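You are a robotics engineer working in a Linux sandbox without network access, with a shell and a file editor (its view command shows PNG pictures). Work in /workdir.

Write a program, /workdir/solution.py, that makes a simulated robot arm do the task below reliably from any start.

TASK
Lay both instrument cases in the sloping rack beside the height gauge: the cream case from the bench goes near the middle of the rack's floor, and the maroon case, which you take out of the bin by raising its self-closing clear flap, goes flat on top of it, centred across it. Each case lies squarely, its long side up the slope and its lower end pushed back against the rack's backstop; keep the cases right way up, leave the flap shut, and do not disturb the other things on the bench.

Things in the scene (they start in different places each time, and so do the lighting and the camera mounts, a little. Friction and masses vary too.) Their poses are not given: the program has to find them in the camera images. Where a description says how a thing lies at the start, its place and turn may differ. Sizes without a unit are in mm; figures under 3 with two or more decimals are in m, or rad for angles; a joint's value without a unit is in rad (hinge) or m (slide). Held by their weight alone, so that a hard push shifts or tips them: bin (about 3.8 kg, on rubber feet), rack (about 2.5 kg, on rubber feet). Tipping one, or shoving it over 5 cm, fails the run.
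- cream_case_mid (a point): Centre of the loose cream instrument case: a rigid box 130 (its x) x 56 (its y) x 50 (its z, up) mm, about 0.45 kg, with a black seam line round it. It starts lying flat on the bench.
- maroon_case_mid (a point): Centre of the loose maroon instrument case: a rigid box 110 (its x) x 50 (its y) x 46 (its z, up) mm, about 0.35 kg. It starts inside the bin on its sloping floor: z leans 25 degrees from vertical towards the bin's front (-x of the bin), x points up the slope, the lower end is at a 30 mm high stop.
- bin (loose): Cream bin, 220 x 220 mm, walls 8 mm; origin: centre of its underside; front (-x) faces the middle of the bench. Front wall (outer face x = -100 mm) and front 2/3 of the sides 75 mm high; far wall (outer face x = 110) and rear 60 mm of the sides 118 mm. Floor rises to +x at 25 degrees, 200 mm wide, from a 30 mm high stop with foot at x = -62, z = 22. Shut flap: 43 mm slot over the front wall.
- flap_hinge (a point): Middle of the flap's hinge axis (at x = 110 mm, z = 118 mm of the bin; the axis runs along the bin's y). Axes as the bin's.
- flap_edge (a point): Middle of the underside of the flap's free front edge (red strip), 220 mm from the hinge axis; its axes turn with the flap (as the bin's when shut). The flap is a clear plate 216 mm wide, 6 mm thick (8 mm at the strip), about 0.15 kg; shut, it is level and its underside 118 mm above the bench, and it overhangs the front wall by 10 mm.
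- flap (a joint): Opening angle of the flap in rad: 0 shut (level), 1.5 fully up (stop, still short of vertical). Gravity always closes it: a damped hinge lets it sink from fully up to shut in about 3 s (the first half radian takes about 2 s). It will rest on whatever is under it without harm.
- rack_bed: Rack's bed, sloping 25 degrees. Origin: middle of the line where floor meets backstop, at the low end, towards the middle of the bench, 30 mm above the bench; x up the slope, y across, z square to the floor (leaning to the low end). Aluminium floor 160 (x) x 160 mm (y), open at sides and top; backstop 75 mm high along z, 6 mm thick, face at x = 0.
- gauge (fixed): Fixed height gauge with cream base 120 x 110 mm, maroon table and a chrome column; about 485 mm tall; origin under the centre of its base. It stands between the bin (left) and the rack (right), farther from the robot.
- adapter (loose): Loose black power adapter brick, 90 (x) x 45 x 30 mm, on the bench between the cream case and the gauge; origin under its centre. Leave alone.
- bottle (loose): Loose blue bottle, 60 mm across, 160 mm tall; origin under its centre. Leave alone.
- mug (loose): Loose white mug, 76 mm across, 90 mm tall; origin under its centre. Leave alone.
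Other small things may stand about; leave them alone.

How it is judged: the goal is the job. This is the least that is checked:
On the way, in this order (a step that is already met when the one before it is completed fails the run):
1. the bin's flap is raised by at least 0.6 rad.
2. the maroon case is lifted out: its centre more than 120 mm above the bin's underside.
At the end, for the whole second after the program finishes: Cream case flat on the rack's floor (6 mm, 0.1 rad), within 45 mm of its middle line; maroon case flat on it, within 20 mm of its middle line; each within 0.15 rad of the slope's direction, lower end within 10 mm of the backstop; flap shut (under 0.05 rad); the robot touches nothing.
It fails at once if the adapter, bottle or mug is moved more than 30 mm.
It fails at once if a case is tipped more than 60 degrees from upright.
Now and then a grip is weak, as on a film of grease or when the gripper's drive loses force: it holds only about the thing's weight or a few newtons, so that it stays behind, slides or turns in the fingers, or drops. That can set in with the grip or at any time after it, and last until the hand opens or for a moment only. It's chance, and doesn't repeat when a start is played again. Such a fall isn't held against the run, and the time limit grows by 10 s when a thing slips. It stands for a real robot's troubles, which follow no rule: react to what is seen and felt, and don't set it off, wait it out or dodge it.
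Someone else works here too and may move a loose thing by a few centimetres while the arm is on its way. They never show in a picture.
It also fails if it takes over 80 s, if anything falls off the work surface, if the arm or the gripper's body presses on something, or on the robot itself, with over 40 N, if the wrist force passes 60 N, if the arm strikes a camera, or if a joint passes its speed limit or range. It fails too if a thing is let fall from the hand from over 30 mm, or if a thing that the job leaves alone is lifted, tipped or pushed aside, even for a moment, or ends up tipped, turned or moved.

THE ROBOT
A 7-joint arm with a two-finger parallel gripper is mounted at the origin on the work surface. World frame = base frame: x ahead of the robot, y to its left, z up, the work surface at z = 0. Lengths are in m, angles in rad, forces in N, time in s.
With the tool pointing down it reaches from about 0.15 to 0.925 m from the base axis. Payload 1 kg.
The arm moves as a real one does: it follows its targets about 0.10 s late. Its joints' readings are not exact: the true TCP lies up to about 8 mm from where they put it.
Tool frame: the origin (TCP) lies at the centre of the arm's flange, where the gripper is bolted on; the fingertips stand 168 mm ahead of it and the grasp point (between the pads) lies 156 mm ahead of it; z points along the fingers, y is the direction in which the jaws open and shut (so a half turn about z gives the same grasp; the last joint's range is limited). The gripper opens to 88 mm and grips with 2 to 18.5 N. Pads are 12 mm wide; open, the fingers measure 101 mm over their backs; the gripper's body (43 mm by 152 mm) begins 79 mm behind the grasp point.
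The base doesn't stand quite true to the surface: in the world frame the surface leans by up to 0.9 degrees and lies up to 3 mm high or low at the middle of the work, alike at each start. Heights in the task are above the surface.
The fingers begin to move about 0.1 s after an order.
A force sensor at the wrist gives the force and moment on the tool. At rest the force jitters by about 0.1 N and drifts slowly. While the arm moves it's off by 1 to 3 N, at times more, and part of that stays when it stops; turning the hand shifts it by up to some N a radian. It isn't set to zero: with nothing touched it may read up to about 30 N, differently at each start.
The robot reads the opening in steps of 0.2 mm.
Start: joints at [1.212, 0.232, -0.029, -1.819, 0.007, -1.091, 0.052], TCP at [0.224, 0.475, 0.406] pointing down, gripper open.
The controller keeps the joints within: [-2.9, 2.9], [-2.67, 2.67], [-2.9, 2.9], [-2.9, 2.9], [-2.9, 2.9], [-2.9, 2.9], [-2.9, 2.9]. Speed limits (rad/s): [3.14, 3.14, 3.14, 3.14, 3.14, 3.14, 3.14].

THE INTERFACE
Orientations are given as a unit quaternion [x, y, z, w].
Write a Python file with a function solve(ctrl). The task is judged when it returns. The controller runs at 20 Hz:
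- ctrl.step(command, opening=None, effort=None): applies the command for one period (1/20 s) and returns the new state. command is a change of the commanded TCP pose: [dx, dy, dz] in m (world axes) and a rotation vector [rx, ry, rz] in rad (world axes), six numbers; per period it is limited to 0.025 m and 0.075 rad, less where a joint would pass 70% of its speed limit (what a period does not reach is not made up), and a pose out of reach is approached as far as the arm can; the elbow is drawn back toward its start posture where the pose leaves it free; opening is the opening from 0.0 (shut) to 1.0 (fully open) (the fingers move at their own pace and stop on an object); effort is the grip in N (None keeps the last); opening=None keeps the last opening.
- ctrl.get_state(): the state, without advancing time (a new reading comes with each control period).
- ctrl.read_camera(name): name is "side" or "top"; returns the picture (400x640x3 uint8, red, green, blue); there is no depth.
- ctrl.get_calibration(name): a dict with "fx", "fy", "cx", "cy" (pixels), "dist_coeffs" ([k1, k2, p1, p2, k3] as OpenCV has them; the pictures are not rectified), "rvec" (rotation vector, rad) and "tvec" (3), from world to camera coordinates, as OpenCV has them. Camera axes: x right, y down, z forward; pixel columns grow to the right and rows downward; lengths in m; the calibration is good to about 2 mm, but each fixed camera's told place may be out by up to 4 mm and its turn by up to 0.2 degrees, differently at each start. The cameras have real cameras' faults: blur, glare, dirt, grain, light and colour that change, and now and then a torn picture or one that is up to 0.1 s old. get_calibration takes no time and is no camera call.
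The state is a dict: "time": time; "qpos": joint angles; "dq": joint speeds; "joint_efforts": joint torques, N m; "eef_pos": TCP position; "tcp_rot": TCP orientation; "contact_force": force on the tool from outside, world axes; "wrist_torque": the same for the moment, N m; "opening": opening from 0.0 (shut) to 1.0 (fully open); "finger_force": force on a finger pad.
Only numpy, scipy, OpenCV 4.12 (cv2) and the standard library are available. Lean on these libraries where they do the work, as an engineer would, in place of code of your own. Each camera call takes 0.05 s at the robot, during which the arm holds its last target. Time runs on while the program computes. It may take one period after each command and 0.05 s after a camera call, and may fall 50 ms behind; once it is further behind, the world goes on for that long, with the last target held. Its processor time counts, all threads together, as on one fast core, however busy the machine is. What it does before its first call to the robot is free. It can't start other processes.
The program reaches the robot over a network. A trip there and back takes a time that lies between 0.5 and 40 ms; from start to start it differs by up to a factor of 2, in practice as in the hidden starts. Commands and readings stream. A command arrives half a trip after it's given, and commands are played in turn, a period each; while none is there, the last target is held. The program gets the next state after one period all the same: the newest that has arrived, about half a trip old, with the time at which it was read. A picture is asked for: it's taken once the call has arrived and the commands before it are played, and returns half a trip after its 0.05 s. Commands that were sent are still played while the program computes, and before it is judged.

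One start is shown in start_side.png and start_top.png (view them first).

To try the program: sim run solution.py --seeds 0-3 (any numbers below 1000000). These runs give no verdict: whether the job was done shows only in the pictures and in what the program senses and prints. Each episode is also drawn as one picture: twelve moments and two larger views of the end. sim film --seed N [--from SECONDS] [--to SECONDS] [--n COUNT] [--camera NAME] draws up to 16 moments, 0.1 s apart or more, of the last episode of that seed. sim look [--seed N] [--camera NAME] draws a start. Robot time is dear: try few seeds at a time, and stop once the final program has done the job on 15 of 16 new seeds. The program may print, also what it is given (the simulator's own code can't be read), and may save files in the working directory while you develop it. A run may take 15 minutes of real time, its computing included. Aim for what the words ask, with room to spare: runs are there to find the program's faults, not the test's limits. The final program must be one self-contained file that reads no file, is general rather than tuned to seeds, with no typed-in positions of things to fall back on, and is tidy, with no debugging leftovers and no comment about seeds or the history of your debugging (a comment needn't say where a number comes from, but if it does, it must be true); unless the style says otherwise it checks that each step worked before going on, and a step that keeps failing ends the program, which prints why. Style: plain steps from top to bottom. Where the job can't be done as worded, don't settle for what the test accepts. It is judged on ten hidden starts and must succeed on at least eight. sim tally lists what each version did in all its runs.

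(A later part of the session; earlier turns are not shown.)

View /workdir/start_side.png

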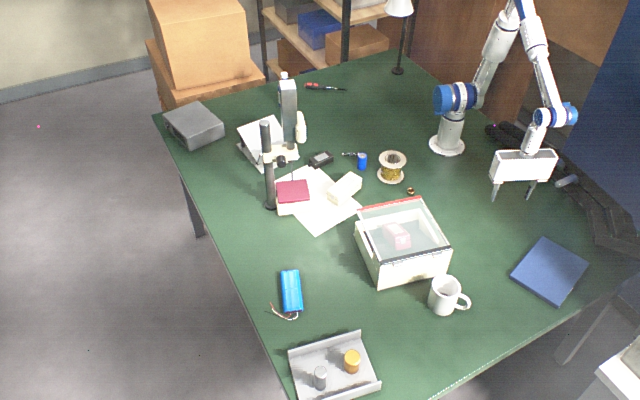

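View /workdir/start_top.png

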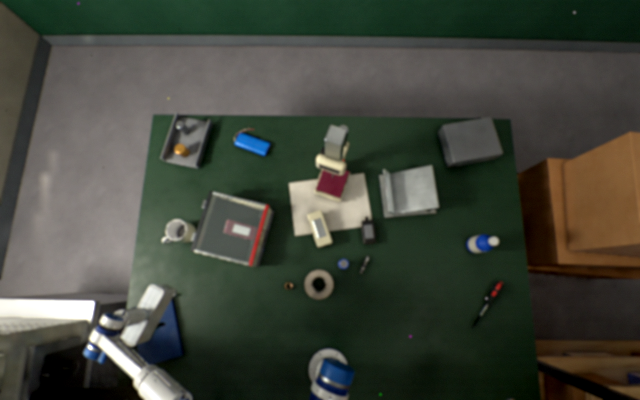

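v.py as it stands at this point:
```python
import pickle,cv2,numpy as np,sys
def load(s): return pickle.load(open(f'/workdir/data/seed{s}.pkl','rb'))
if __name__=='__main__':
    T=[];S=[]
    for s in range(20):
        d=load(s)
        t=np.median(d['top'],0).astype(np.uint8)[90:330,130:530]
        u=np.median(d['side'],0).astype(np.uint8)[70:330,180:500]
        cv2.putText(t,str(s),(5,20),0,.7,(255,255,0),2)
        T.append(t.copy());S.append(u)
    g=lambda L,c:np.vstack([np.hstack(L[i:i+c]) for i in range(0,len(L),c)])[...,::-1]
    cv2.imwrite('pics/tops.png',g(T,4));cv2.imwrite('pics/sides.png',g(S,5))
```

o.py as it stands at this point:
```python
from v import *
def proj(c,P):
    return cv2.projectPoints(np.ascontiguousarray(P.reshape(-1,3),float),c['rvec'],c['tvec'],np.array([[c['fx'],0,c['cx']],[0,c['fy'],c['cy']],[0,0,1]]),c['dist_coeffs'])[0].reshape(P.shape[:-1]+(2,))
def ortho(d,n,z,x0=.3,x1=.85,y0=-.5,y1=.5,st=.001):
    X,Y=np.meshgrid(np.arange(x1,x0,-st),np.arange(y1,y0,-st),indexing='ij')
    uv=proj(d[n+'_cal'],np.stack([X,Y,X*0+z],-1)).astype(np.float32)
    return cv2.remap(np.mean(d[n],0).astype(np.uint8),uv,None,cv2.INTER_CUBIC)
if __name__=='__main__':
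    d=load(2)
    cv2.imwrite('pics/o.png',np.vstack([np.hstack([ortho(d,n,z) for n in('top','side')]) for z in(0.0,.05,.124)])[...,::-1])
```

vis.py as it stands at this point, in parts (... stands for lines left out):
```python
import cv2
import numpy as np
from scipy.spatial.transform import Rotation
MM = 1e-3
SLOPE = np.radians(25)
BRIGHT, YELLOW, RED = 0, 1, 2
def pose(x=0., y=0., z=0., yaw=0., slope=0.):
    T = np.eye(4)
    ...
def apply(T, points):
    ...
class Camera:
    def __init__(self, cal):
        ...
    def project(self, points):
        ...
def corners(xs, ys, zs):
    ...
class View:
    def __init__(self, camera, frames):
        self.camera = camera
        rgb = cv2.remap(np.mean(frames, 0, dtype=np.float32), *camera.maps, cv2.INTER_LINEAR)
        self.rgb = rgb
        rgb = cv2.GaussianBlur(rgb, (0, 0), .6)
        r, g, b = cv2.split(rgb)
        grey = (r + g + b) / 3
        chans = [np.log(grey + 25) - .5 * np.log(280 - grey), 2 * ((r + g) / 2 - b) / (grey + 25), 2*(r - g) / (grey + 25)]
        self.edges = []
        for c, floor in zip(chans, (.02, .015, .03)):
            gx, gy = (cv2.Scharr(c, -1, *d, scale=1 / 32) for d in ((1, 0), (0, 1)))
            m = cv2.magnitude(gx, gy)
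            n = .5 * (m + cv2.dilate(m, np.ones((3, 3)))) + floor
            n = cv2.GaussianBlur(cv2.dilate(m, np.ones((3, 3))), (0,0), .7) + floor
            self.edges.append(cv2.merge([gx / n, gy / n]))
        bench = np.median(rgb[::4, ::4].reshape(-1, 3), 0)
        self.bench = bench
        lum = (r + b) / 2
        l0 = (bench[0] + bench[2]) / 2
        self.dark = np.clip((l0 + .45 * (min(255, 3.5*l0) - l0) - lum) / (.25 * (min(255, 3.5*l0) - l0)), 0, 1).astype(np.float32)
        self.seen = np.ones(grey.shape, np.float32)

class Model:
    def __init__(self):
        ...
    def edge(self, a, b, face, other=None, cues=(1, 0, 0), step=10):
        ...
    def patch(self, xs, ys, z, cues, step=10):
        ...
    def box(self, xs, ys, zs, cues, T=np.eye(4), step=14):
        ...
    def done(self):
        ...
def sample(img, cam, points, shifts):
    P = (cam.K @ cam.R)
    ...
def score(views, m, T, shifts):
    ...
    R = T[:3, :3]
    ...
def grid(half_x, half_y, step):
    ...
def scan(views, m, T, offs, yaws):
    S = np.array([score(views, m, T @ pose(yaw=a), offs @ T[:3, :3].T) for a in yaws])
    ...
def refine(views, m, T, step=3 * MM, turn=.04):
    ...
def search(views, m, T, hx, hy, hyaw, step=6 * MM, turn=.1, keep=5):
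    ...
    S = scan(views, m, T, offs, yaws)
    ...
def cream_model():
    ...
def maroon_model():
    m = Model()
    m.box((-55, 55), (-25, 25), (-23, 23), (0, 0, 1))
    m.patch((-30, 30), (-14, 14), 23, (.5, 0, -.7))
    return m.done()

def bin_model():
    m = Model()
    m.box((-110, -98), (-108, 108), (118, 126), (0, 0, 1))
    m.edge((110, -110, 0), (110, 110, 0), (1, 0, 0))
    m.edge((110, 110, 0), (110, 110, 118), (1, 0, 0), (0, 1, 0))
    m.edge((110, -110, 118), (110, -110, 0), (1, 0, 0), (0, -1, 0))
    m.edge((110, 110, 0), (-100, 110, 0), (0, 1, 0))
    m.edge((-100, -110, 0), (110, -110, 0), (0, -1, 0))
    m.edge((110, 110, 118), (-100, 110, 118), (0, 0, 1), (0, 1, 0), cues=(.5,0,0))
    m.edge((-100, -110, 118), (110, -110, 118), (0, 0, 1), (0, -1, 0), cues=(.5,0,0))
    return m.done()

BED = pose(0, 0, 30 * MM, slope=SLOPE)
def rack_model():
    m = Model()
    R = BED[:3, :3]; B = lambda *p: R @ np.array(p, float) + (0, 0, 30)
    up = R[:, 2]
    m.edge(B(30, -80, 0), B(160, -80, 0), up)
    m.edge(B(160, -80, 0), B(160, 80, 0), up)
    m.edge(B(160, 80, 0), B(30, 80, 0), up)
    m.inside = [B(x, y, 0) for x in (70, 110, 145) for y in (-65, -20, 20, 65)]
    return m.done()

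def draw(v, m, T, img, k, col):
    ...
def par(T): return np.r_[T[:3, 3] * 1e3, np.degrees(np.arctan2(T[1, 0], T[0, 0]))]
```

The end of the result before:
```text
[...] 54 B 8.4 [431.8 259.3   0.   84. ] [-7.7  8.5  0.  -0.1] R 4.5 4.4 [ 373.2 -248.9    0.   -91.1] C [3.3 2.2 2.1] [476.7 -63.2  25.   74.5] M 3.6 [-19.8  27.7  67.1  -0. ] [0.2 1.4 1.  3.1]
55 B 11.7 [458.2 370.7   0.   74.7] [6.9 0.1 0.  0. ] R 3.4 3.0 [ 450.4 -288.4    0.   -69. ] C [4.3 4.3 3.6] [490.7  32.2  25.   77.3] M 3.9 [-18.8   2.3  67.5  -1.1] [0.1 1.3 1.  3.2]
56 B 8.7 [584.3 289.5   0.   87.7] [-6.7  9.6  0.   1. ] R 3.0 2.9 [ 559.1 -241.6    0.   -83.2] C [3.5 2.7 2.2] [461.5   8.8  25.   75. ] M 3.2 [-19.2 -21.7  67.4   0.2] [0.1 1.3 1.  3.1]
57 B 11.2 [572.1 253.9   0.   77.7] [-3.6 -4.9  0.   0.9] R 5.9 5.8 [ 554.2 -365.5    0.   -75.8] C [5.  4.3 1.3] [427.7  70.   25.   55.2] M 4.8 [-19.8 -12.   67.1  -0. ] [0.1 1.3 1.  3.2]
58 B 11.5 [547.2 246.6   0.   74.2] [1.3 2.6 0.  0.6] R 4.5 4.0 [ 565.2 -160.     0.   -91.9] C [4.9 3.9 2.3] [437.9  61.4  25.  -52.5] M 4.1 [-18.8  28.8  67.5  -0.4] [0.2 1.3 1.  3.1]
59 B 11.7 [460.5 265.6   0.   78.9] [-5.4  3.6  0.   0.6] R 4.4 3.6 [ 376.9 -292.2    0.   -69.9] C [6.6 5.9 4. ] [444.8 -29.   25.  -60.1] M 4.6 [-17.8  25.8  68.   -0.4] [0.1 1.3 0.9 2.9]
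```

```bash
cd /workdir; cat > t5.py <<'E'
from vis import *
from v import load
import pickle
res=pickle.load(open('res.pkl','rb'))
CM,MM_,BM,RM=cream_model(),maroon_model(),bin_model(),rack_model()
def rect(v,T,xs,ys,st):
    X,Y=np.meshgrid(np.arange(xs[0],xs[1],st),np.arange(ys[1],ys[0],-st))
    uv=v.camera.project(apply(T,np.stack([X,Y,X*0],-1)*MM)).astype(np.float32)
    return cv2.remap(v.rgb,uv,None,cv2.INTER_CUBIC)
acc={}
for s,r in res.items():
    d=load(s);V=[View(Camera(d[n+'_cal']),d[n]) for n in('top','side')]
    for i,v in enumerate(V):
        c=refine([v],CM,r['c'],.002,.01)[1];m=refine([v],MM_,r['m'],.002,.01)[1];b=r['bs' if i else 'bt'];k=refine([v],RM,r['r'],.002,.01)[1]
        for name,T,xs,ys,st in(('c',c@pose(z=.025),(-100,100),(-60,60),.5),('m',m@pose(z=.023),(-100,100),(-60,60),.5),('b',b@pose(z=.126),(-200,200),(-150,150),1),('r0',k@pose(z=.008),(-150,250),(-150,150),1),('r1',k@BED,(-150,250),(-150,150),1)):
            acc.setdefault((i,name),[]).append(rect(v,T,xs,ys,st))
cols=[]
for i in(0,1):
    col=[]
    for n in('c','m','b','r0','r1'):
        a=np.clip(np.mean(acc[i,n],0),0,255).astype(np.uint8)
        for x in range(0,400,20): a[:(10 if x%100==0 else 4),x]=(255,255,0)
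        for y in range(a.shape[0]//2%20,a.shape[0],20): a[y,:(10 if y==a.shape[0]//2 else 4)]=(255,255,0)
        col.append(a)
    cols.append(np.vstack(col))
im=np.hstack(cols)
cv2.imwrite('pics/avg.png',cv2.resize(im,None,fx=1.4,fy=1.4)[...,::-1])
d=load(16);v=View(Camera(d['side_cal']),d['side']);
out=[]
for s in(16,7,28,2,19,51):
    d=load(s);v=View(Camera(d['side_cal']),d['side']);k=7
    im=cv2.resize(v.rgb.astype(np.uint8),None,fx=k,fy=k,interpolation=cv2.INTER_CUBIC);draw(v,RM,res[s]['r'],im,k,(255,0,0))
    u=(v.camera.project(apply(res[s]['r'],[.05,0,.04]))*k).astype(int)
    out.append(cv2.getRectSubPix(im,(600,520),tuple(map(float,u))))
cv2.imwrite('pics/rk.png',np.vstack([np.hstack(out[:3]),np.hstack(out[3:])])[...,::-1])
E
python3 t5.py
```

View /workdir/pics/avg.png

View /workdir/pics/rk.png

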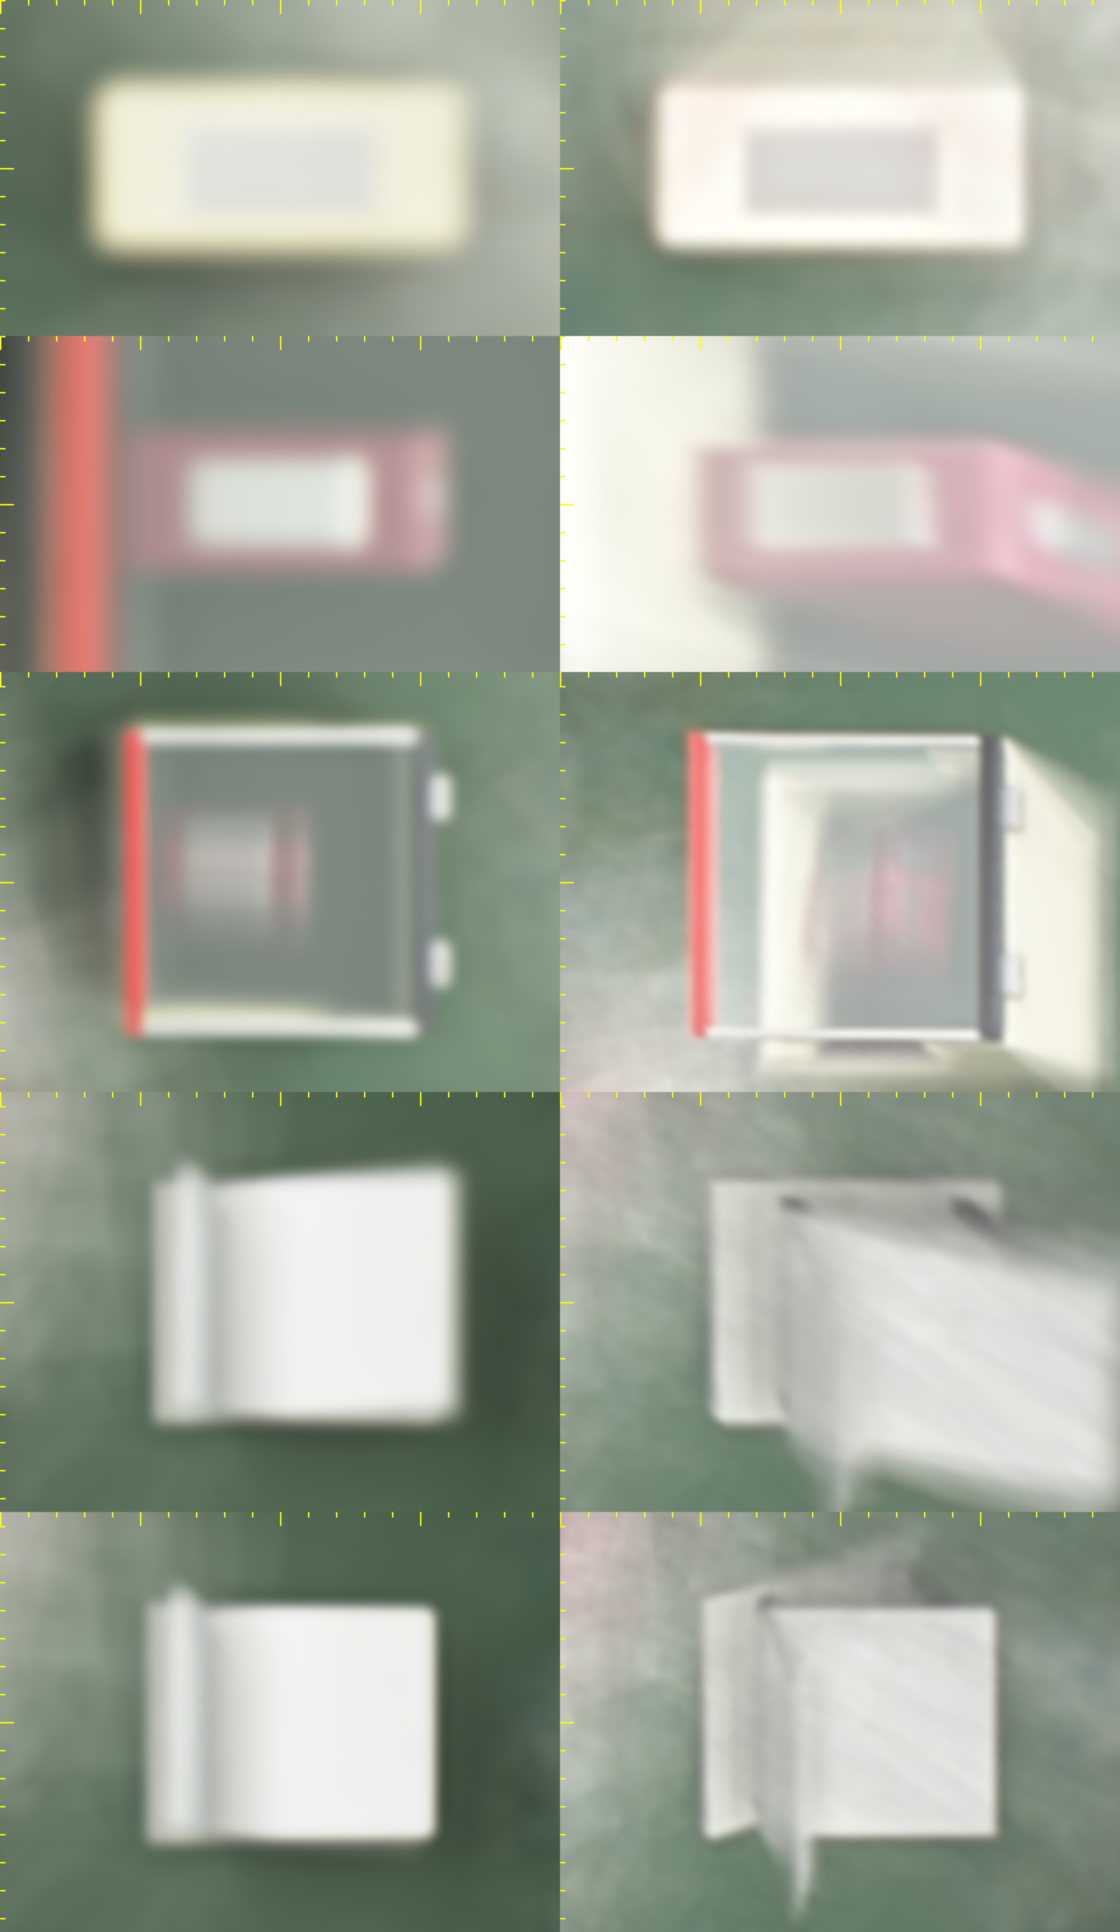

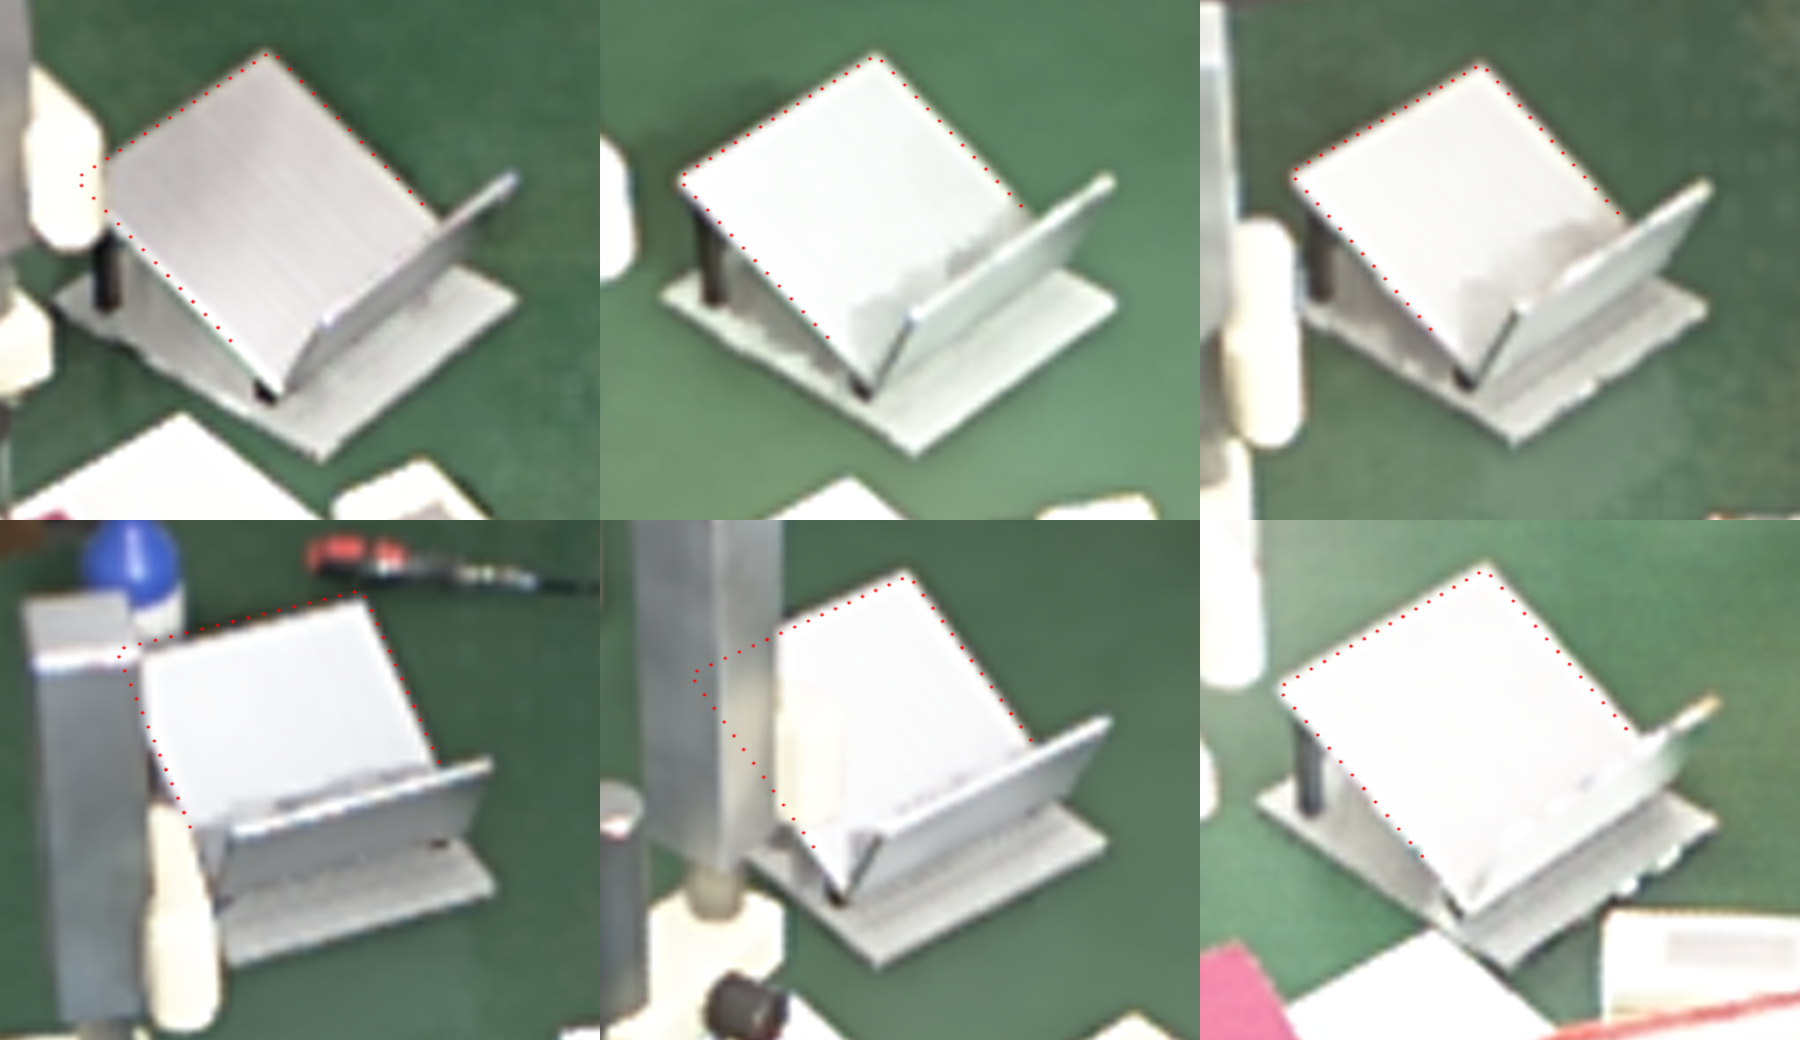

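```bash
cd /workdir; python3 - <<'E'
s=open('vis.py').read()
s=s.replace("np.log(grey + 25) - .5 * np.log(280 - grey)","grey / (level + 50) - .35 * np.log(275 - grey)").replace("        chans =","        level = np.median(grey[::4, ::4])\n        chans =")
s=s.replace("(-30, 30), (-14, 14)","(-32, 32), (-15, 15)")
s=s.replace("m.box((-110, -98), (-108, 108), (118, 126), (0, 0, 1))","m.box((-110, -94), (-108, 108), (118, 126), (0, 0, 1))")
s=s.replace("    m.inside = [B(","""    m.edge((-41, 85, 4), (-41, -85, 4), (0, 0, 1))
    m.edge((-41, -85, 4), (-5, -85, 4), (0, 0, 1))
    m.edge((60, 85, 4), (-41, 85, 4), (0, 0, 1))
    m.edge(B(-3, -80, 0), B(-3, -80, 75), (-1, 0, 0))
    m.edge(B(-6, 80, 75), B(-6, -80, 75), up, cues=(.5, 0, 0))
    m.inside = [B(""")
s+='''
def gauge_model():
    m=Model(); m.patch((-52,52),(-48,48),0,(0,0,1)); return m.done()
'''
open('vis.py','w').write(s)
E
cat > t6.py <<'E'
from vis import *
from v import load
import pickle
np.set_printoptions(precision=1,suppress=True,linewidth=190)
res=pickle.load(open('res.pkl','rb'))
CM,MM_,BM,RM,GM=cream_model(),maroon_model(),bin_model(),rack_model(),gauge_model()
Z={};out=[]
for s,r in res.items():
    d=load(s);V=[View(Camera(d[n+'_cal']),d[n]) for n in('top','side')]
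    r['g']=search(V,GM,pose(.72,0,.062),.1,.12,.5,keep=2)[0][1]
    for k,m in(('b',BM),('r',RM),('c',CM),('g',GM)):
        a,b=[refine([v],m,r[k],.003,.015)[1][:3,3] for v in V]
        # triangulate
        da,db=a-V[0].camera.centre,b-V[1].camera.centre
        t=np.linalg.lstsq(np.c_[da,-db],b-a,rcond=None)[0]
        p=(a+t[0]*da+b+t[1]*db)/2
        Z.setdefault(k,[]).append(np.r_[p[:2],p[2]-a[2]])
    print(s,'g',par(r['g']),'b',par(r['b']),'r',par(r['r']),'c',par(r['c']))
for k in Z: z=np.array(Z[k])*1e3;print(k,np.median(z,0),z.std(0),z.min(0),z.max(0))
z=np.vstack([Z[k] for k in 'brc']);A=np.c_[np.ones(len(z)),z[:,0]-.5,z[:,1]];ok=abs(z[:,2])<.015
print(np.linalg.lstsq(A[ok],z[ok,2],rcond=None)[0]*1e3)
pickle.dump(res,open('res.pkl','wb'))
# gauge close-ups with height marks over the table centre
for s in(1,8,14,7):
    d=load(s);row=[]
    for n in('top','side'):
        cam=Camera(d[n+'_cal']);im=np.mean(d[n],0).astype(np.uint8);from o import proj
        k=3;im=cv2.resize(im,None,fx=k,fy=k,interpolation=cv2.INTER_CUBIC);G=res[s]['g']
        for z in(.062,.2,.3,.4,.485):
            q=proj(d[n+'_cal'],apply(G,corners((-.05,.05),(-.05,.05),(z-.062,))[[0,1,3,2]]))
            cv2.polylines(im,[((q+.5)*k).astype(np.int32)],True,(255,255,0),1)
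        u=proj(d[n+'_cal'],apply(G,[[0,0,.2]]))[0]*k
        row.append(cv2.getRectSubPix(im,(420,520),tuple(map(float,u))))
    out.append(np.vstack(row))
cv2.imwrite('pics/g.png',np.hstack(out)[...,::-1])
E
OMP_NUM_THREADS=1 OPENBLAS_NUM_THREADS=1 python3 t6.py
```

View /workdir/pics/g.png

```text
0 g [672.9  77.   62.   17.6] b [509.1 303.9   0.   69.8] r [ 507.3 -284.9    0.   -75. ] c [490.1 -73.3  25.  -65.7]
1 g [743.8 -40.   62.  -28.6] b [593.  237.9   0.   93.6] r [ 549.7 -156.1    0.   -84.3] c [516.8 -45.9  25.   19.2]
2 g [744.3  20.8  62.  -15.8] b [500.6 382.8   0.   71.5] r [ 456.5 -324.4    0.   -93.2] c [447.2 114.3  25.  -38.4]
3 g [669.2  51.5  62.   -8. ] b [420.  359.7   0.   83.9] r [ 552.2 -143.7    0.   -90.4] c [492.4  83.6  25.   14.2]
4 g [701.1   9.8  62.   -4.3] b [506.9 341.3   0.   71.2] r [ 432.4 -134.7    0.   -90.3] c [541.9  -5.8  25.   72.7]
5 g [754.9  18.4  62.  -21.9] b [538.8 190.7   0.   76.5] r [ 579.3 -286.5    0.   -94. ] c [528.4 -24.2  25.  -30.8]
6 g [696.2  33.5  62.    0.9] b [484.5 194.9   0.   78.5] r [ 481.8 -199.3    0.   -85.9] c [447.3 -37.6  25.    9.2]
7 g [734.1 -79.7  62.   12.8] b [459.3 258.1   0.   74.6] r [ 410.5 -223.     0.   -73.3] c [467.7  28.9  25.   72.2]
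8 g [ 692.9 -104.4   62.   -12.7] b [627.6 224.1   0.   89.3] r [ 547.3 -292.3    0.   -85.4] c [437.6  29.8  25.  -67.1]
9 g [691.9  69.4  62.  -11.8] b [542.  319.2   0.   89.5] r [ 437.  -101.4    0.   -71.2] c [501.   75.7  25.  -45.9]
10 g [657.2 -57.6  62.   10.5] b [490.1 273.2   0.   73. ] r [ 582.1 -260.3    0.   -72.3] c [472.5  -5.3  25.   74.4]
11 g [670.  -72.9  62.  -28.2] b [450.9 174.3   0.   69.4] r [ 616.9 -212.     0.   -90.7] c [482.5 -66.2  25.  -50.2]
12 g [682.   78.5  62.   20.6] b [531.7 298.7   0.   73.3] r [ 574.9 -217.9    0.   -91.4] c [445.6  -6.6  25.  -35.1]
13 g [727.9 -71.   62.   -4.4] b [558.7 223.7   0.   76. ] r [ 526.8 -280.5    0.   -93.7] c [ 416.7 -123.8   25.   -51. ]
14 g [634.1 -80.2  62.   13.2] b [621.5 213.7   0.   91.1] r [ 446.6 -330.6    0.   -76.2] c [442.9 -90.9  25.   68.8]
15 g [654.1  25.2  62.    0.9] b [539.2 294.5   0.   69.9] r [ 511.8 -156.     0.   -86.6] c [468.6   1.   25.  -30.8]
16 g [697.9 -29.   62.    0.8] b [570.  256.1   0.   77.6] r [ 410.4 -155.5    0.   -73.5] c [490.7  43.9  25.  -89.6]
17 g [718.1 -66.2  62.  -15.9] b [559.  314.7   0.   78.4] r [ 487.4 -150.4    0.   -78.4] c [461.6  50.2  25.   47.6]
18 g [658.7 -97.9  62.  -25.2] b [576.8 224.1   0.   71.2] r [ 493.8 -247.5    0.   -80. ] c [542.6  74.3  25.  -17.9]
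19 g [655.8  18.5  62.   27.3] b [510.9 228.6   0.   70.7] r [ 395.  -208.1    0.   -80. ] c [452.5  22.9  25.   14.5]
20 g [ 725.5 -127.4   62.   -24.8] b [448.7 297.8   0.   82.6] r [ 466.9 -294.7    0.   -69.1] c [ 551.5 -110.    25.    25.7]
21 g [728.2  67.6  62.   -6.7] b [502.9 187.    0.   71.3] r [ 644.3 -142.6    0.   -90. ] c [491.6 -75.   25.   71.3]
22 g [748.9  85.3  62.   -7. ] b [552.  164.7   0.   85.1] r [ 439. -277.    0.  -73.] c [472.3 -18.9  25.    9.3]
23 g [691.8 115.8  62.    0.4] b [454.8 288.6   0.   72.1] r [520.6 -93.    0.  -88.7] c [537.    9.7  25.    0.9]
24 g [645.6  68.5  62.   26.6] b [422.  302.7   0.   82.1] r [ 541.5 -213.     0.   -92.1] c [520.6 -43.2  25.  -25.3]
25 g [750.5  -2.2  62.    8.6] b [404.8 377.6   0.   77.8] r [ 438.9 -159.4    0.   -74.2] c [472.4 142.9  25.   11.2]
26 g [722.4  63.9  62.   17.7] b [522.2 229.5   0.   86.3] r [ 458.1 -153.8    0.   -89.8] c [467.7  17.6  25.  -40.7]
27 g [755.2  44.9  62.    5. ] b [561.1 166.6   0.   77.3] r [ 548.8 -174.3    0.   -89.8] c [499.4 -44.6  25.   27.2]
28 g [732.2 -36.6  62.  -24.2] b [605.8 230.2   0.   69.5] r [ 391.9 -323.     0.   -70.7] c [545.   17.9  25.  -43.8]
29 g [707.5 -96.7  62.    0.6] b [553.1 216.9   0.   75.9] r [ 440.8 -248.5    0.   -84.3] c [470.3 -59.5  25.   -6.5]
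30 g [682.2 119.7  62.    2.5] b [425.5 366.2   0.   83.9] r [ 668.3 -135.5    0.   -91.4] c [503.8  29.8  25.  -48.7]
31 g [698.4 -80.5  62.    9.5] b [590.2 208.2   0.   81.1] r [ 483.4 -287.3    0.   -88.6] c [ 442.  -134.9   25.   -58. ]
32 g [731.8  64.8  62.   -7.7] b [407.  404.8   0.   77.6] r [ 595.5 -222.6    0.   -76.5] c [532.5 -13.8  25.  -47.8]
33 g [695.7  91.2  62.    8. ] b [527.1 347.1   0.   75.5] r [ 559.3 -193.7    0.   -80.2] c [493.3 -33.2  25.  -37. ]
34 g [ 758.7 -130.8   62.    10. ] b [582.8 196.3   0.   85.3] r [ 517.4 -296.1    0.   -72. ] c [566.4 -49.8  25.  -29.5]
35 g [741.7 -43.2  62.  -17.2] b [407.8 240.8   0.   93.5] r [ 385.7 -251.1    0.   -71.3] c [558.  -84.   25.  -93.2]
36 g [688.1   6.   62.   22.9] b [471.5 214.4   0.   79.7] r [ 537.1 -306.8    0.   -71.5] c [511.3  -9.3  25.  -58.1]
37 g [724.4  74.   62.   25.8] b [435.7 384.5   0.   86.9] r [ 532.7 -164.4    0.   -92.9] c [440.6 -21.3  25.  -66.1]
38 g [ 681.8 -106.5   62.   -15.8] b [467.9 263.5   0.   85.1] r [ 567.1 -251.     0.   -82.6] c [525.9 -41.1  25.   37.2]
39 g [697.8  70.3  62.    1.3] b [428.8 351.9   0.   77. ] r [ 438.3 -300.1    0.   -87.8] c [520.4 -29.4  25.  -67.1]
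40 g [702.8 -83.4  62.   -9.2] b [465.4 333.6   0.   71. ] r [ 466.7 -244.1    0.   -86.1] c [ 483.7 -115.7   25.    -2.3]
41 g [740.  -40.3  62.    9.2] b [532.1 244.8   0.   90.3] r [ 605.3 -340.8    0.   -79.2] c [ 546.1 -102.5   25.   -76.8]
42 g [644.5  46.7  62.   16. ] b [602.3 277.8   0.   86.9] r [ 515.6 -206.9    0.   -74.5] c [478.2 -60.4  25.   11.8]
43 g [710.2   1.5  62.    4.4] b [446.  294.8   0.   90.3] r [ 451.1 -362.1    0.   -88.3] c [431.1   2.1  25.   76.8]
44 g [701.6 -29.4  62.  -10.7] b [594.3 240.    0.   94.4] r [ 591.6 -276.5    0.   -86. ] c [422.6  85.5  25.  -50. ]
45 g [737.4  68.   62.  -15.3] b [465.3 204.4   0.   89.3] r [ 477.4 -252.4    0.   -80.1] c [446.4 -27.4  25.  -51.5]
46 g [ 740.2 -103.7   62.   -10.5] b [583.2 262.1   0.   85.1] r [ 557.1 -316.3    0.   -75.2] c [579.  -32.3  25.    1.4]
47 g [754.   63.5  62.    3.4] b [439.6 345.2   0.   71.8] r [ 570.4 -217.9    0.   -72.6] c [439.3 -63.2  25.  -36. ]
48 g [698.   64.1  62.  -19.1] b [541.6 325.5   0.   86.6] r [ 447.1 -245.9    0.   -81.6] c [ 573.3 -124.5   25.   -62.7]
49 g [ 725.6 -103.9   62.     4.8] b [498.7 345.1   0.   84.5] r [ 494.8 -138.4    0.   -69.4] c [542.   99.7  25.   51.1]
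50 g [739.4  -7.7  62.    5.2] b [551.7 280.4   0.   93.5] r [ 492.2 -280.9    0.   -80.3] c [428.4  67.   25.  -64.8]
51 g [ 699.7 -101.7   62.    -4.7] b [556.5 173.8   0.   74.5] r [ 428.1 -165.6    0.   -75.8] c [417.5 -20.5  25.  -34.3]
52 g [682.2 100.8  62.   -2.8] b [533.4 333.6   0.   69.4] r [569.6 -83.1   0.  -92.9] c [446.   -3.   25.   69.4]
53 g [ 670.3 -102.8   62.    13.8] b [502.8 305.7   0.   92.8] r [ 509.2 -197.1    0.   -77.3] c [461.2  79.7  25.  -50.4]
54 g [744.2  16.   62.   -8.6] b [431.8 259.3   0.   84. ] r [ 373.2 -248.9    0.   -91.1] c [476.7 -63.2  25.   74.5]
55 g [652.8 -87.7  62.   -2.3] b [458.2 370.7   0.   74.7] r [ 450.4 -288.4    0.   -69. ] c [490.7  32.2  25.   77.3]
56 g [684.9  52.6  62.    4.8] b [584.3 289.5   0.   87.7] r [ 559.1 -241.6    0.   -83.2] c [461.5   8.8  25.   75. ]
57 g [670.5  20.5  62.  -14.7] b [572.1 253.9   0.   77.7] r [ 554.2 -365.5    0.   -75.8] c [427.7  70.   25.   55.2]
58 g [734.7  74.1  62.   17.7] b [547.2 246.6   0.   74.2] r [ 565.2 -160.     0.   -91.9] c [437.9  61.4  25.  -52.5]
59 g [631.8 -82.2  62.   -2.3] b [460.5 265.6   0.   78.9] r [ 376.9 -292.2    0.   -69.9] c [444.8 -29.   25.  -60.1]
b [516.1 262.6   0.4] [61.6 62.2  4. ] [397.7 164.   -8.3] [630.7 405.6   9. ]
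r [ 509.3 -240.     1.1] [69.  69.   4.6] [ 375.6 -360.8   -8.5] [670.4 -84.2  14.4]
c [478.  -14.1  -2.1] [43.1 63.3  4.5] [ 419.7 -128.8  -10.6] [578.7 141.8  13.1]
g [699.3   5.   -4.8] [34.4 72.1  5.2] [ 632.2 -130.2  -14.7] [756.5 117.3   8.6]
[-0.2  4.4 -2.7]
```

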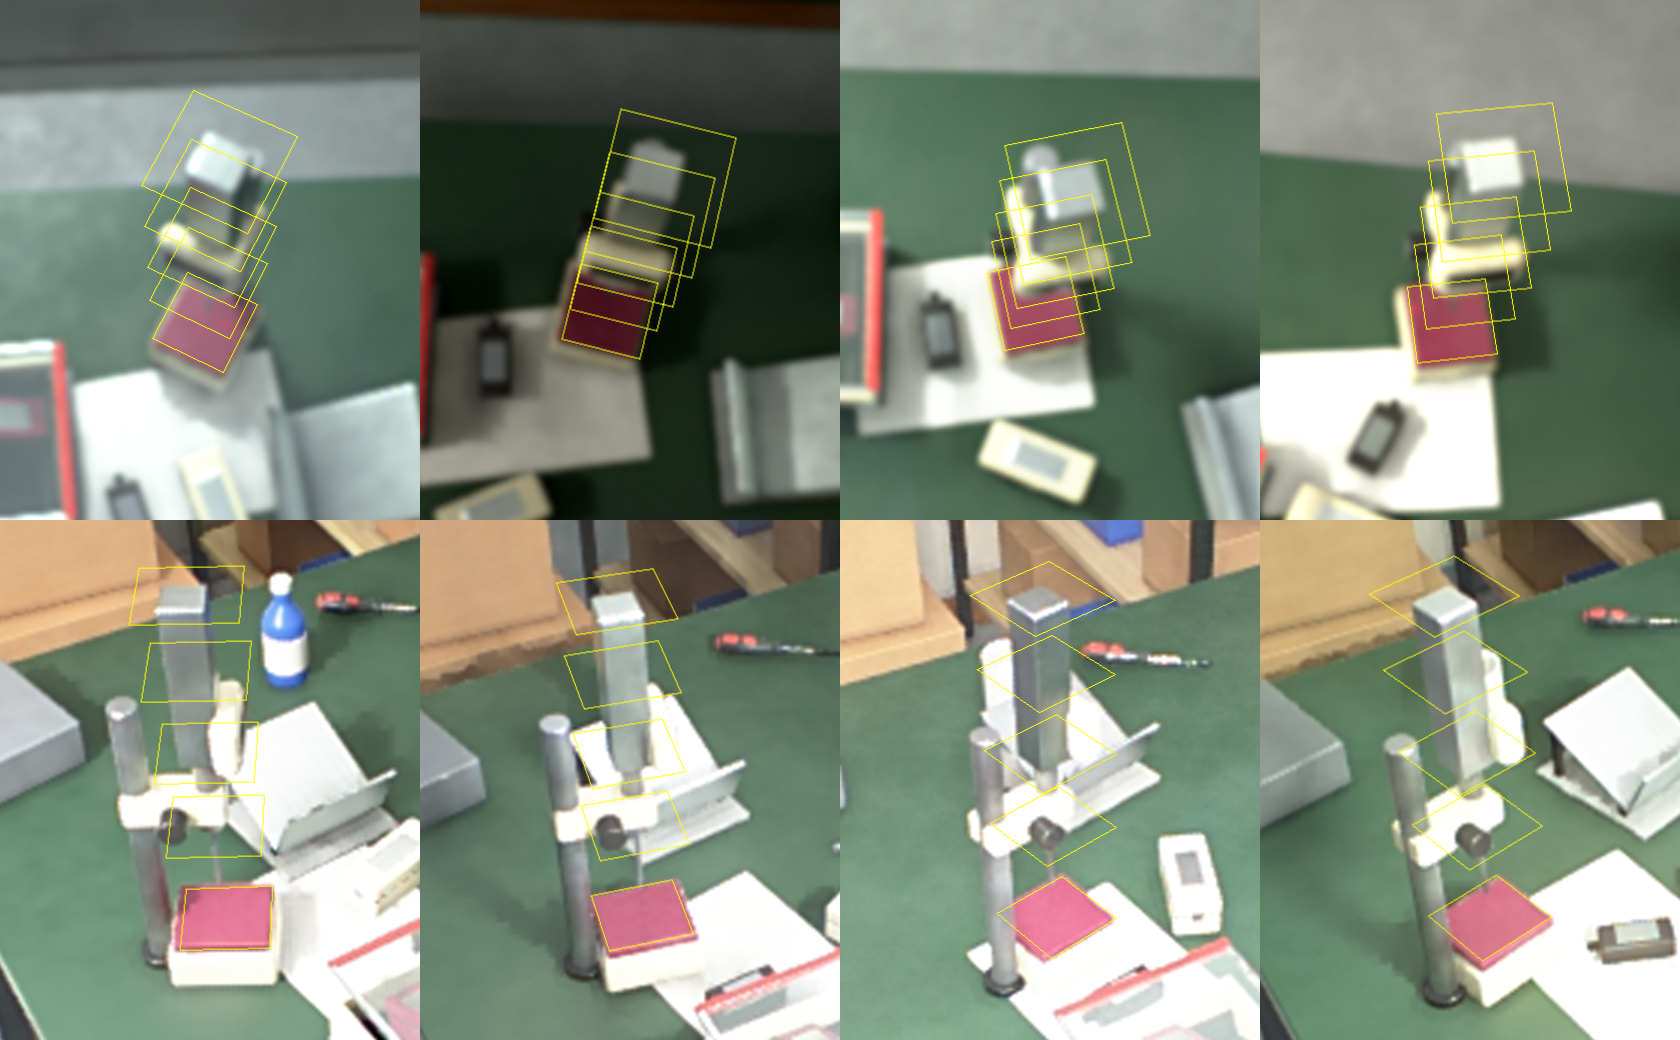

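```bash
cd /workdir; cat >> vis.py <<'E'

def joints(q):
    offs = [(0,0,0),(0,0,.2298),(0,.0644,.5207),(0,0,0),(0,-.0603,.4585),(0,0,0),(0,-.0351,.1192)]
    axes = np.array([[0,0,1],[0,1,0],[0,0,1],[0,-1,0],[0,0,1],[0,-1,0],[0,0,1]],float)
    T=np.eye(4);out=[]
    for o,a,x in zip(offs,axes,q):
        S=np.eye(4);S[:3,3]=o;S[:3,:3]=Rotation.from_rotvec(a*x).as_matrix();T=T@S;out.append(T)
    return out
def tcp(s):
    T=np.eye(4);T[:3,:3]=Rotation.from_quat(s['tcp_rot']).as_matrix();T[:3,3]=s['eef_pos'];return T
E
cat > t7.py <<'E'
from vis import *
from o import proj
import pickle
L,I,C=pickle.load(open('data/mv13.pkl','rb'))
out=[];k=4
for j,n in((1,'side'),(2,'top')):
  row=[]
  for it in (I[0],I[1],I[3],I[4]):
    s=it[0];im=cv2.resize(it[j],None,fx=k,fy=k,interpolation=cv2.INTER_CUBIC);T=tcp(s);J=joints(s['qpos'])
    P=lambda X:((proj(C[n],np.array(X))+.5)*k).astype(np.int32)
    c=corners((-.0215,.0215),(-.076,.076),(.01,.077));u=P(apply(T,c))
    for a in range(8):
        for b in range(a):
            if (c[a]!=c[b]).sum()==1: cv2.line(im,tuple(u[a]),tuple(u[b]),(255,0,0),1)
    w=s['opening']*.044
    for y in(-w,w): cv2.polylines(im,[P(apply(T,[[0,y,.077],[0,y,.168]]))],False,(255,255,0),1)
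    cv2.polylines(im,[P([x[:3,3] for x in J])],False,(255,0,255),1)
    for y in(-.06,-.035,0,.03,.05): cv2.circle(im,tuple(P(apply(J[5],[[0,y,0]]))[0]),3,(0,255,0),-1)
    row.append(cv2.getRectSubPix(im,(480,620),tuple(map(float,P(apply(T,[[0,0,-.03]]))[0]))))
  out.append(np.hstack(row))
cv2.imwrite('pics/h.png',np.vstack(out)[...,::-1])
E
python3 t7.py
```

View /workdir/pics/h.png

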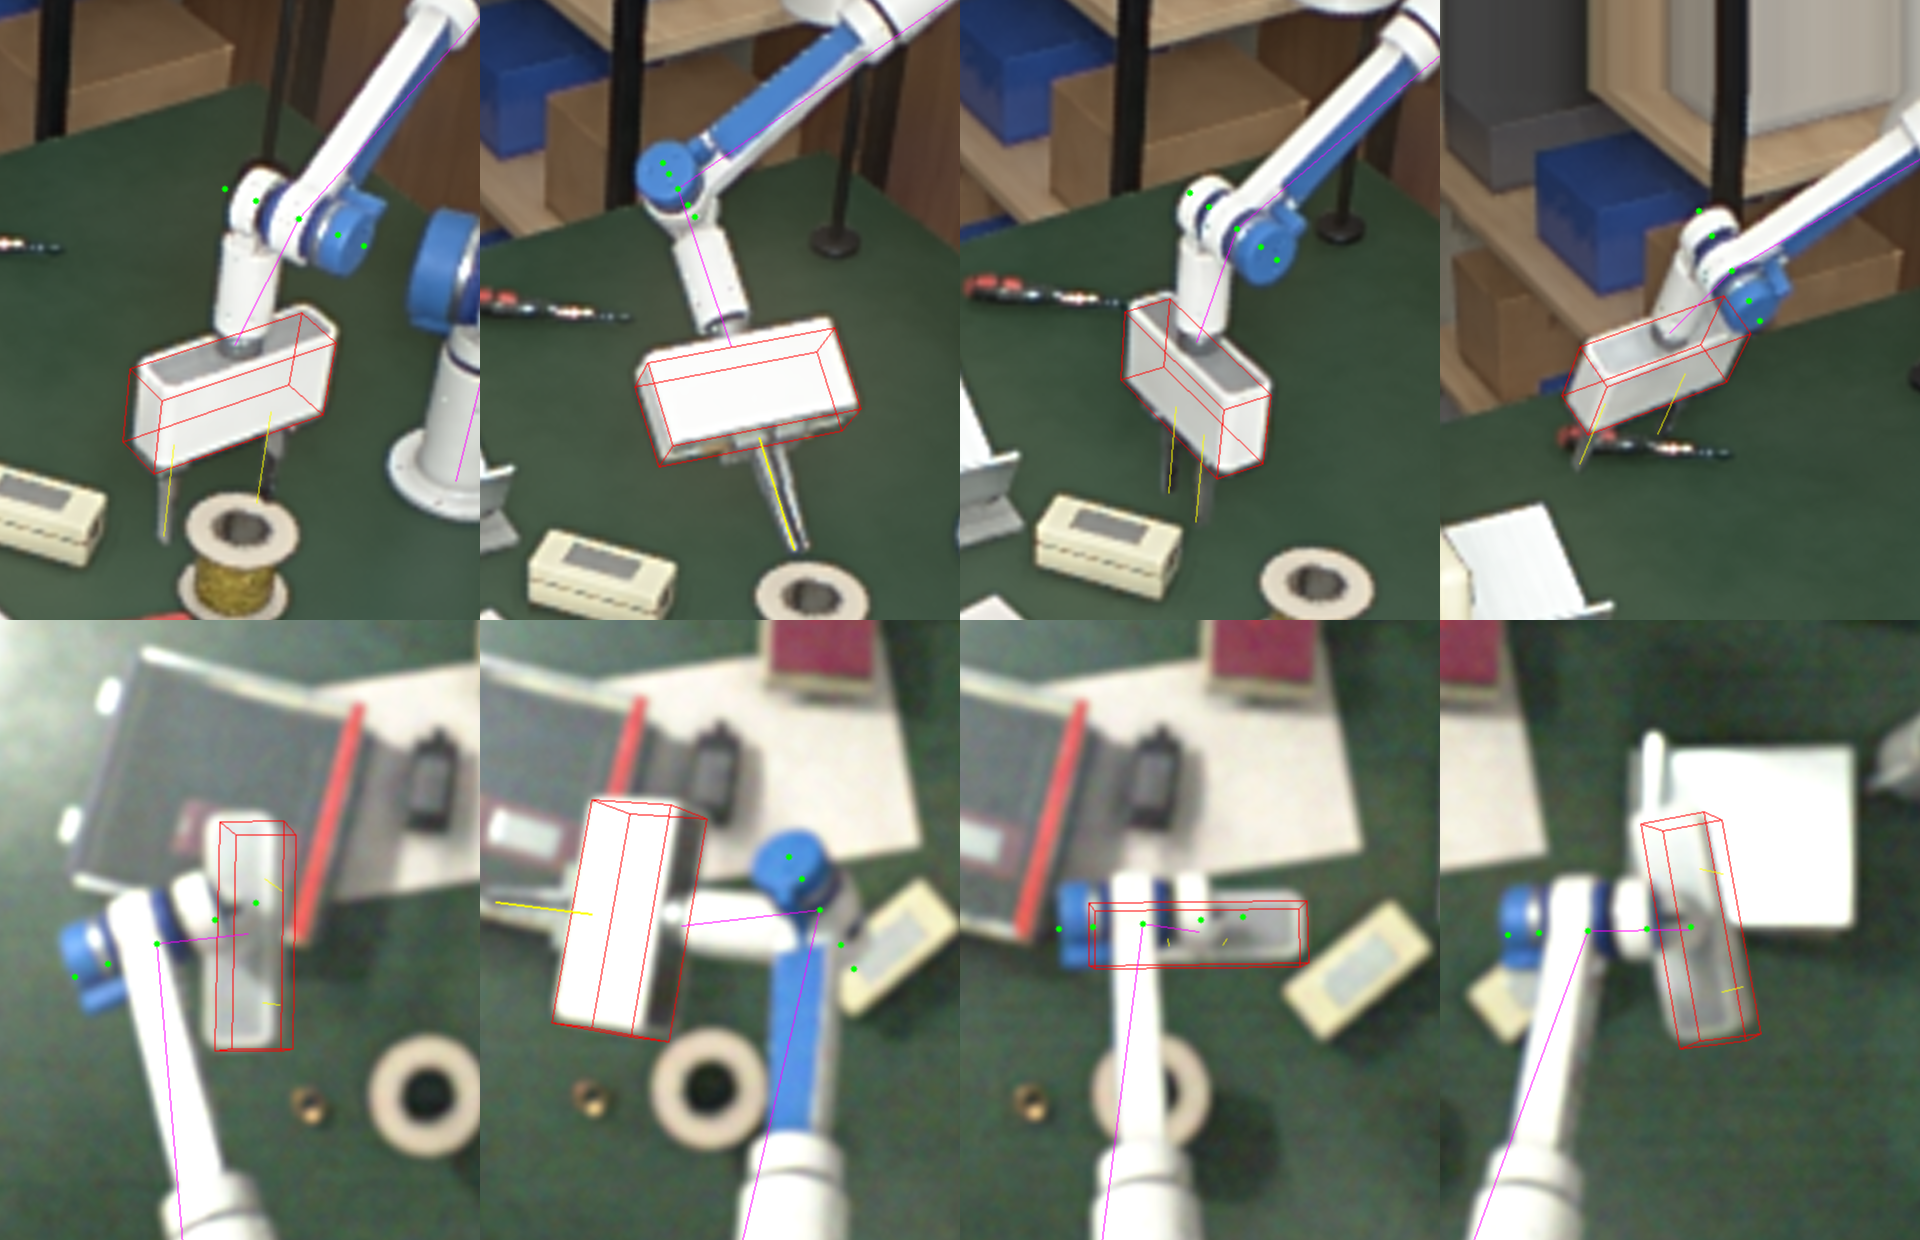

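```bash
cd /workdir; cat > t8.py <<'E'
from vis import *
import pickle
np.set_printoptions(precision=0,suppress=True,linewidth=200)
res=pickle.load(open('res.pkl','rb'))
FLIP=np.diag([1.,-1,-1,1])
def hand(G):  # G: grasp frame, z up along the tool
    body=apply(G,np.array([(x,y,z) for x in(-21.5,21.5) for y in np.linspace(-76,76,7) for z in(79,115,149)])*MM)
    fing=apply(G,np.array([(0,y,z) for y in(-47,47) for z in(-8,20,50)])*MM)
    w=apply(G,[0,0,.275]);f=w-np.r_[.15*w[:2],.74];f/=np.linalg.norm(f);a=np.cross(f,-G[:3,2]);a/=np.linalg.norm(a)
    wr=np.array([apply(G,[0,0,.2]),w,w+.06*a,w+.035*a-.08*f])
    return np.vstack([body,fing,wr]),np.r_[np.zeros(len(body)),[.006]*6,.022,.033,.038,.025]
def sd(P,T,xs,ys,zs):
    q=apply(np.linalg.inv(T),P);l=np.array([xs,ys,zs])*MM
    d=np.abs(q-l.mean(1))-np.diff(l,axis=1)[:,0]/2
    return np.linalg.norm(np.maximum(d,0),axis=1)+np.minimum(d.max(1),0)
def clear(Gs,r,which):
    ob=dict(g=[(r['g'],(-50,100),(-50,50),(-62,320)),(r['g'],(-25,25),(-25,25),(0,425))],b=[(r['b'],(-110,120),(-110,110),(0,126))],r=[(r['r']@BED,(-6,0),(-80,80),(0,75)),(r['r'],(-41,160),(-85,85),(0,30))])
    o=1
    for G in Gs:
        P,rad=hand(G)
        for k in which:
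            for b in ob[k]: o=min(o,(sd(P,*b)-rad).min())
    return o*1e3
d=np.radians
for s,r in res.items():
    up=lambda G,h:pose(z=h)@G
    pick=[clear([G,up(G,.08)],r,'gbr') for l in(-25,-12,0,12,25) for G in[r['c']@pose(z=.007)@pose(slope=d(l))]]
    bed=r['r']@BED
    pl=[clear([G,up(G,.05),up(G,.1)],r,'g') for l in(0,12,25) for G in[bed@pose(.065,0,.032)@pose(slope=d(-l))]]
    mp=[clear([G,up(G,.05),up(G,.1)],r,'g') for l in(0,12) for G in[r['m']@pose(z=.005)@pose(slope=d(-l))]]
    ml=[clear([G,up(G,.05)],r,'g') for l in(0,12) for G in[bed@pose(.055,0,.078)@pose(slope=d(-l))]]
    fl=[clear([r['b']@pose(x,y,.1)@pose(yaw=d(-a))@pose(slope=d(55))@pose(z=.012) for x,y in ((-.09,.06),(-.09-.05*np.cos(d(a)),.06+.05*np.sin(d(a))))],r,'gr') for a in(0,30,45)]
    if min(pick[2],pl[0],mp[0],ml[0],fl[0])<45: print(s,'pick',np.array(pick),'place',np.array(pl),'mpick',np.array(mp),'mplace',np.array(ml),'flap',np.array(fl))
E
python3 t8.py
```

```text
1 pick [14. 14. 13.  7.  3.] place [75. 87. 94.] mpick [ 82. 123.] mplace [62. 75.] flap [ 44.  98. 109.]
3 pick [-11.  44.  78.  84.  90.] place [ 39.  59. 109.] mpick [178. 199.] mplace [36. 39.] flap [204. 262. 275.]
4 pick [15. 22. 29. 32. 38.] place [152. 165. 174.] mpick [194. 211.] mplace [143. 152.] flap [166. 205. 243.]
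5 pick [12. 27. 22. 18.  9.] place [146. 187. 244.] mpick [159. 163.] mplace [123. 161.] flap [174. 212. 219.]
8 pick [68. 53. 40. 32. 30.] place [ 54.  66. 115.] mpick [103. 156.] mplace [55. 50.] flap [ -7.  92. 115.]
10 pick [50. 51. 49. 52. 60.] place [22. 38. 96.] mpick [203. 224.] mplace [27. 19.] flap [172. 224. 243.]
11 pick [-16.  38.  36.  21.   4.] place [-45. -10.  40.] mpick [180. 183.] mplace [-29. -35.] flap [201. 259. 266.]
14 pick [31. 47. 64. 73. 84.] place [133. 138. 176.] mpick [ 77. 130.] mplace [132. 127.] flap [-62.  13.  46.]
18 pick [-31. -21. -15. -21. -31.] place [74. 62. 95.] mpick [104. 143.] mplace [59. 58.] flap [107. 168. 187.]
19 pick [-7. 19. 28. 38. 48.] place [203. 203. 213.] mpick [104. 119.] mplace [194. 198.] flap [120. 155. 161.]
21 pick [20. 17. 17. 20. 16.] place [ 19.  57. 117.] mpick [128. 126.] mplace [ 6. 31.] flap [145. 201. 218.]
22 pick [-7. -3.  1.  5.  9.] place [295. 305. 337.] mpick [76. 77.] mplace [290. 293.] flap [129. 137. 165.]
23 pick [-44.   8.   8.   8.   3.] place [107. 111. 142.] mpick [136. 136.] mplace [103. 101.] flap [121. 182. 209.]
24 pick [ 1.  3. 39. 49. 61.] place [ 85. 119. 176.] mpick [162. 179.] mplace [67. 95.] flap [168. 210. 216.]
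25 pick [28. 23. 27. 34. 41.] place [211. 211. 211.] mpick [331. 346.] mplace [211. 211.] flap [221. 276. 324.]
26 pick [42. 41. 31. 22.  3.] place [195. 202. 216.] mpick [53. 70.] mplace [180. 195.] flap [100.  97. 111.]
27 pick [ 8. 27. 22. 12.  1.] place [137. 141. 170.] mpick [103. 103.] mplace [131. 131.] flap [ 78.  90. 117.]
28 pick [ 4. 39. 32. 26. 13.] place [278. 278. 302.] mpick [119. 133.] mplace [279. 271.] flap [143. 184. 190.]
30 pick [40. 47. 60. 70. 82.] place [ 42.  92. 154.] mpick [171. 184.] mplace [14. 63.] flap [208. 247. 253.]
36 pick [20. 36. 38. 23.  2.] place [150. 169. 214.] mpick [ 93. 110.] mplace [142. 153.] flap [165. 199. 206.]
38 pick [ 7. 26. 44. 54. 65.] place [27. 17. 65.] mpick [221. 252.] mplace [30. 10.] flap [164. 253. 276.]
40 pick [ 8. 14. 20. 21. 20.] place [131. 132. 146.] mpick [298. 314.] mplace [118. 130.] flap [255. 317. 358.]
42 pick [-31.  25.  40.  42.  42.] place [100. 109. 152.] mpick [19. 71.] mplace [98. 95.] flap [-20.  23.  42.]
44 pick [ 3. 14.  4.  9. 19.] place [ 61. 101. 162.] mpick [ 66. 113.] mplace [43. 75.] flap [  7.  83. 105.]
48 pick [ 8. 11. 25. 40. 39.] place [213. 231. 273.] mpick [ 92. 119.] mplace [204. 215.] flap [ 91. 158. 172.]
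51 pick [16. 29. 35. 30. 24.] place [140. 140. 140.] mpick [113. 136.] mplace [143. 140.] flap [ 68.  86. 110.]
52 pick [ 9. 11. 12. 12.  7.] place [36. 50. 95.] mpick [118. 128.] mplace [33. 34.] flap [138. 174. 182.]
56 pick [ 77.  87.  97. 103. 110.] place [109. 142. 199.] mpick [28. 78.] mplace [ 92. 119.] flap [39. 80. 99.]
58 pick [45. 34. 24. 15.  1.] place [114. 125. 161.] mpick [111. 114.] mplace [106. 112.] flap [119. 165. 183.]
```

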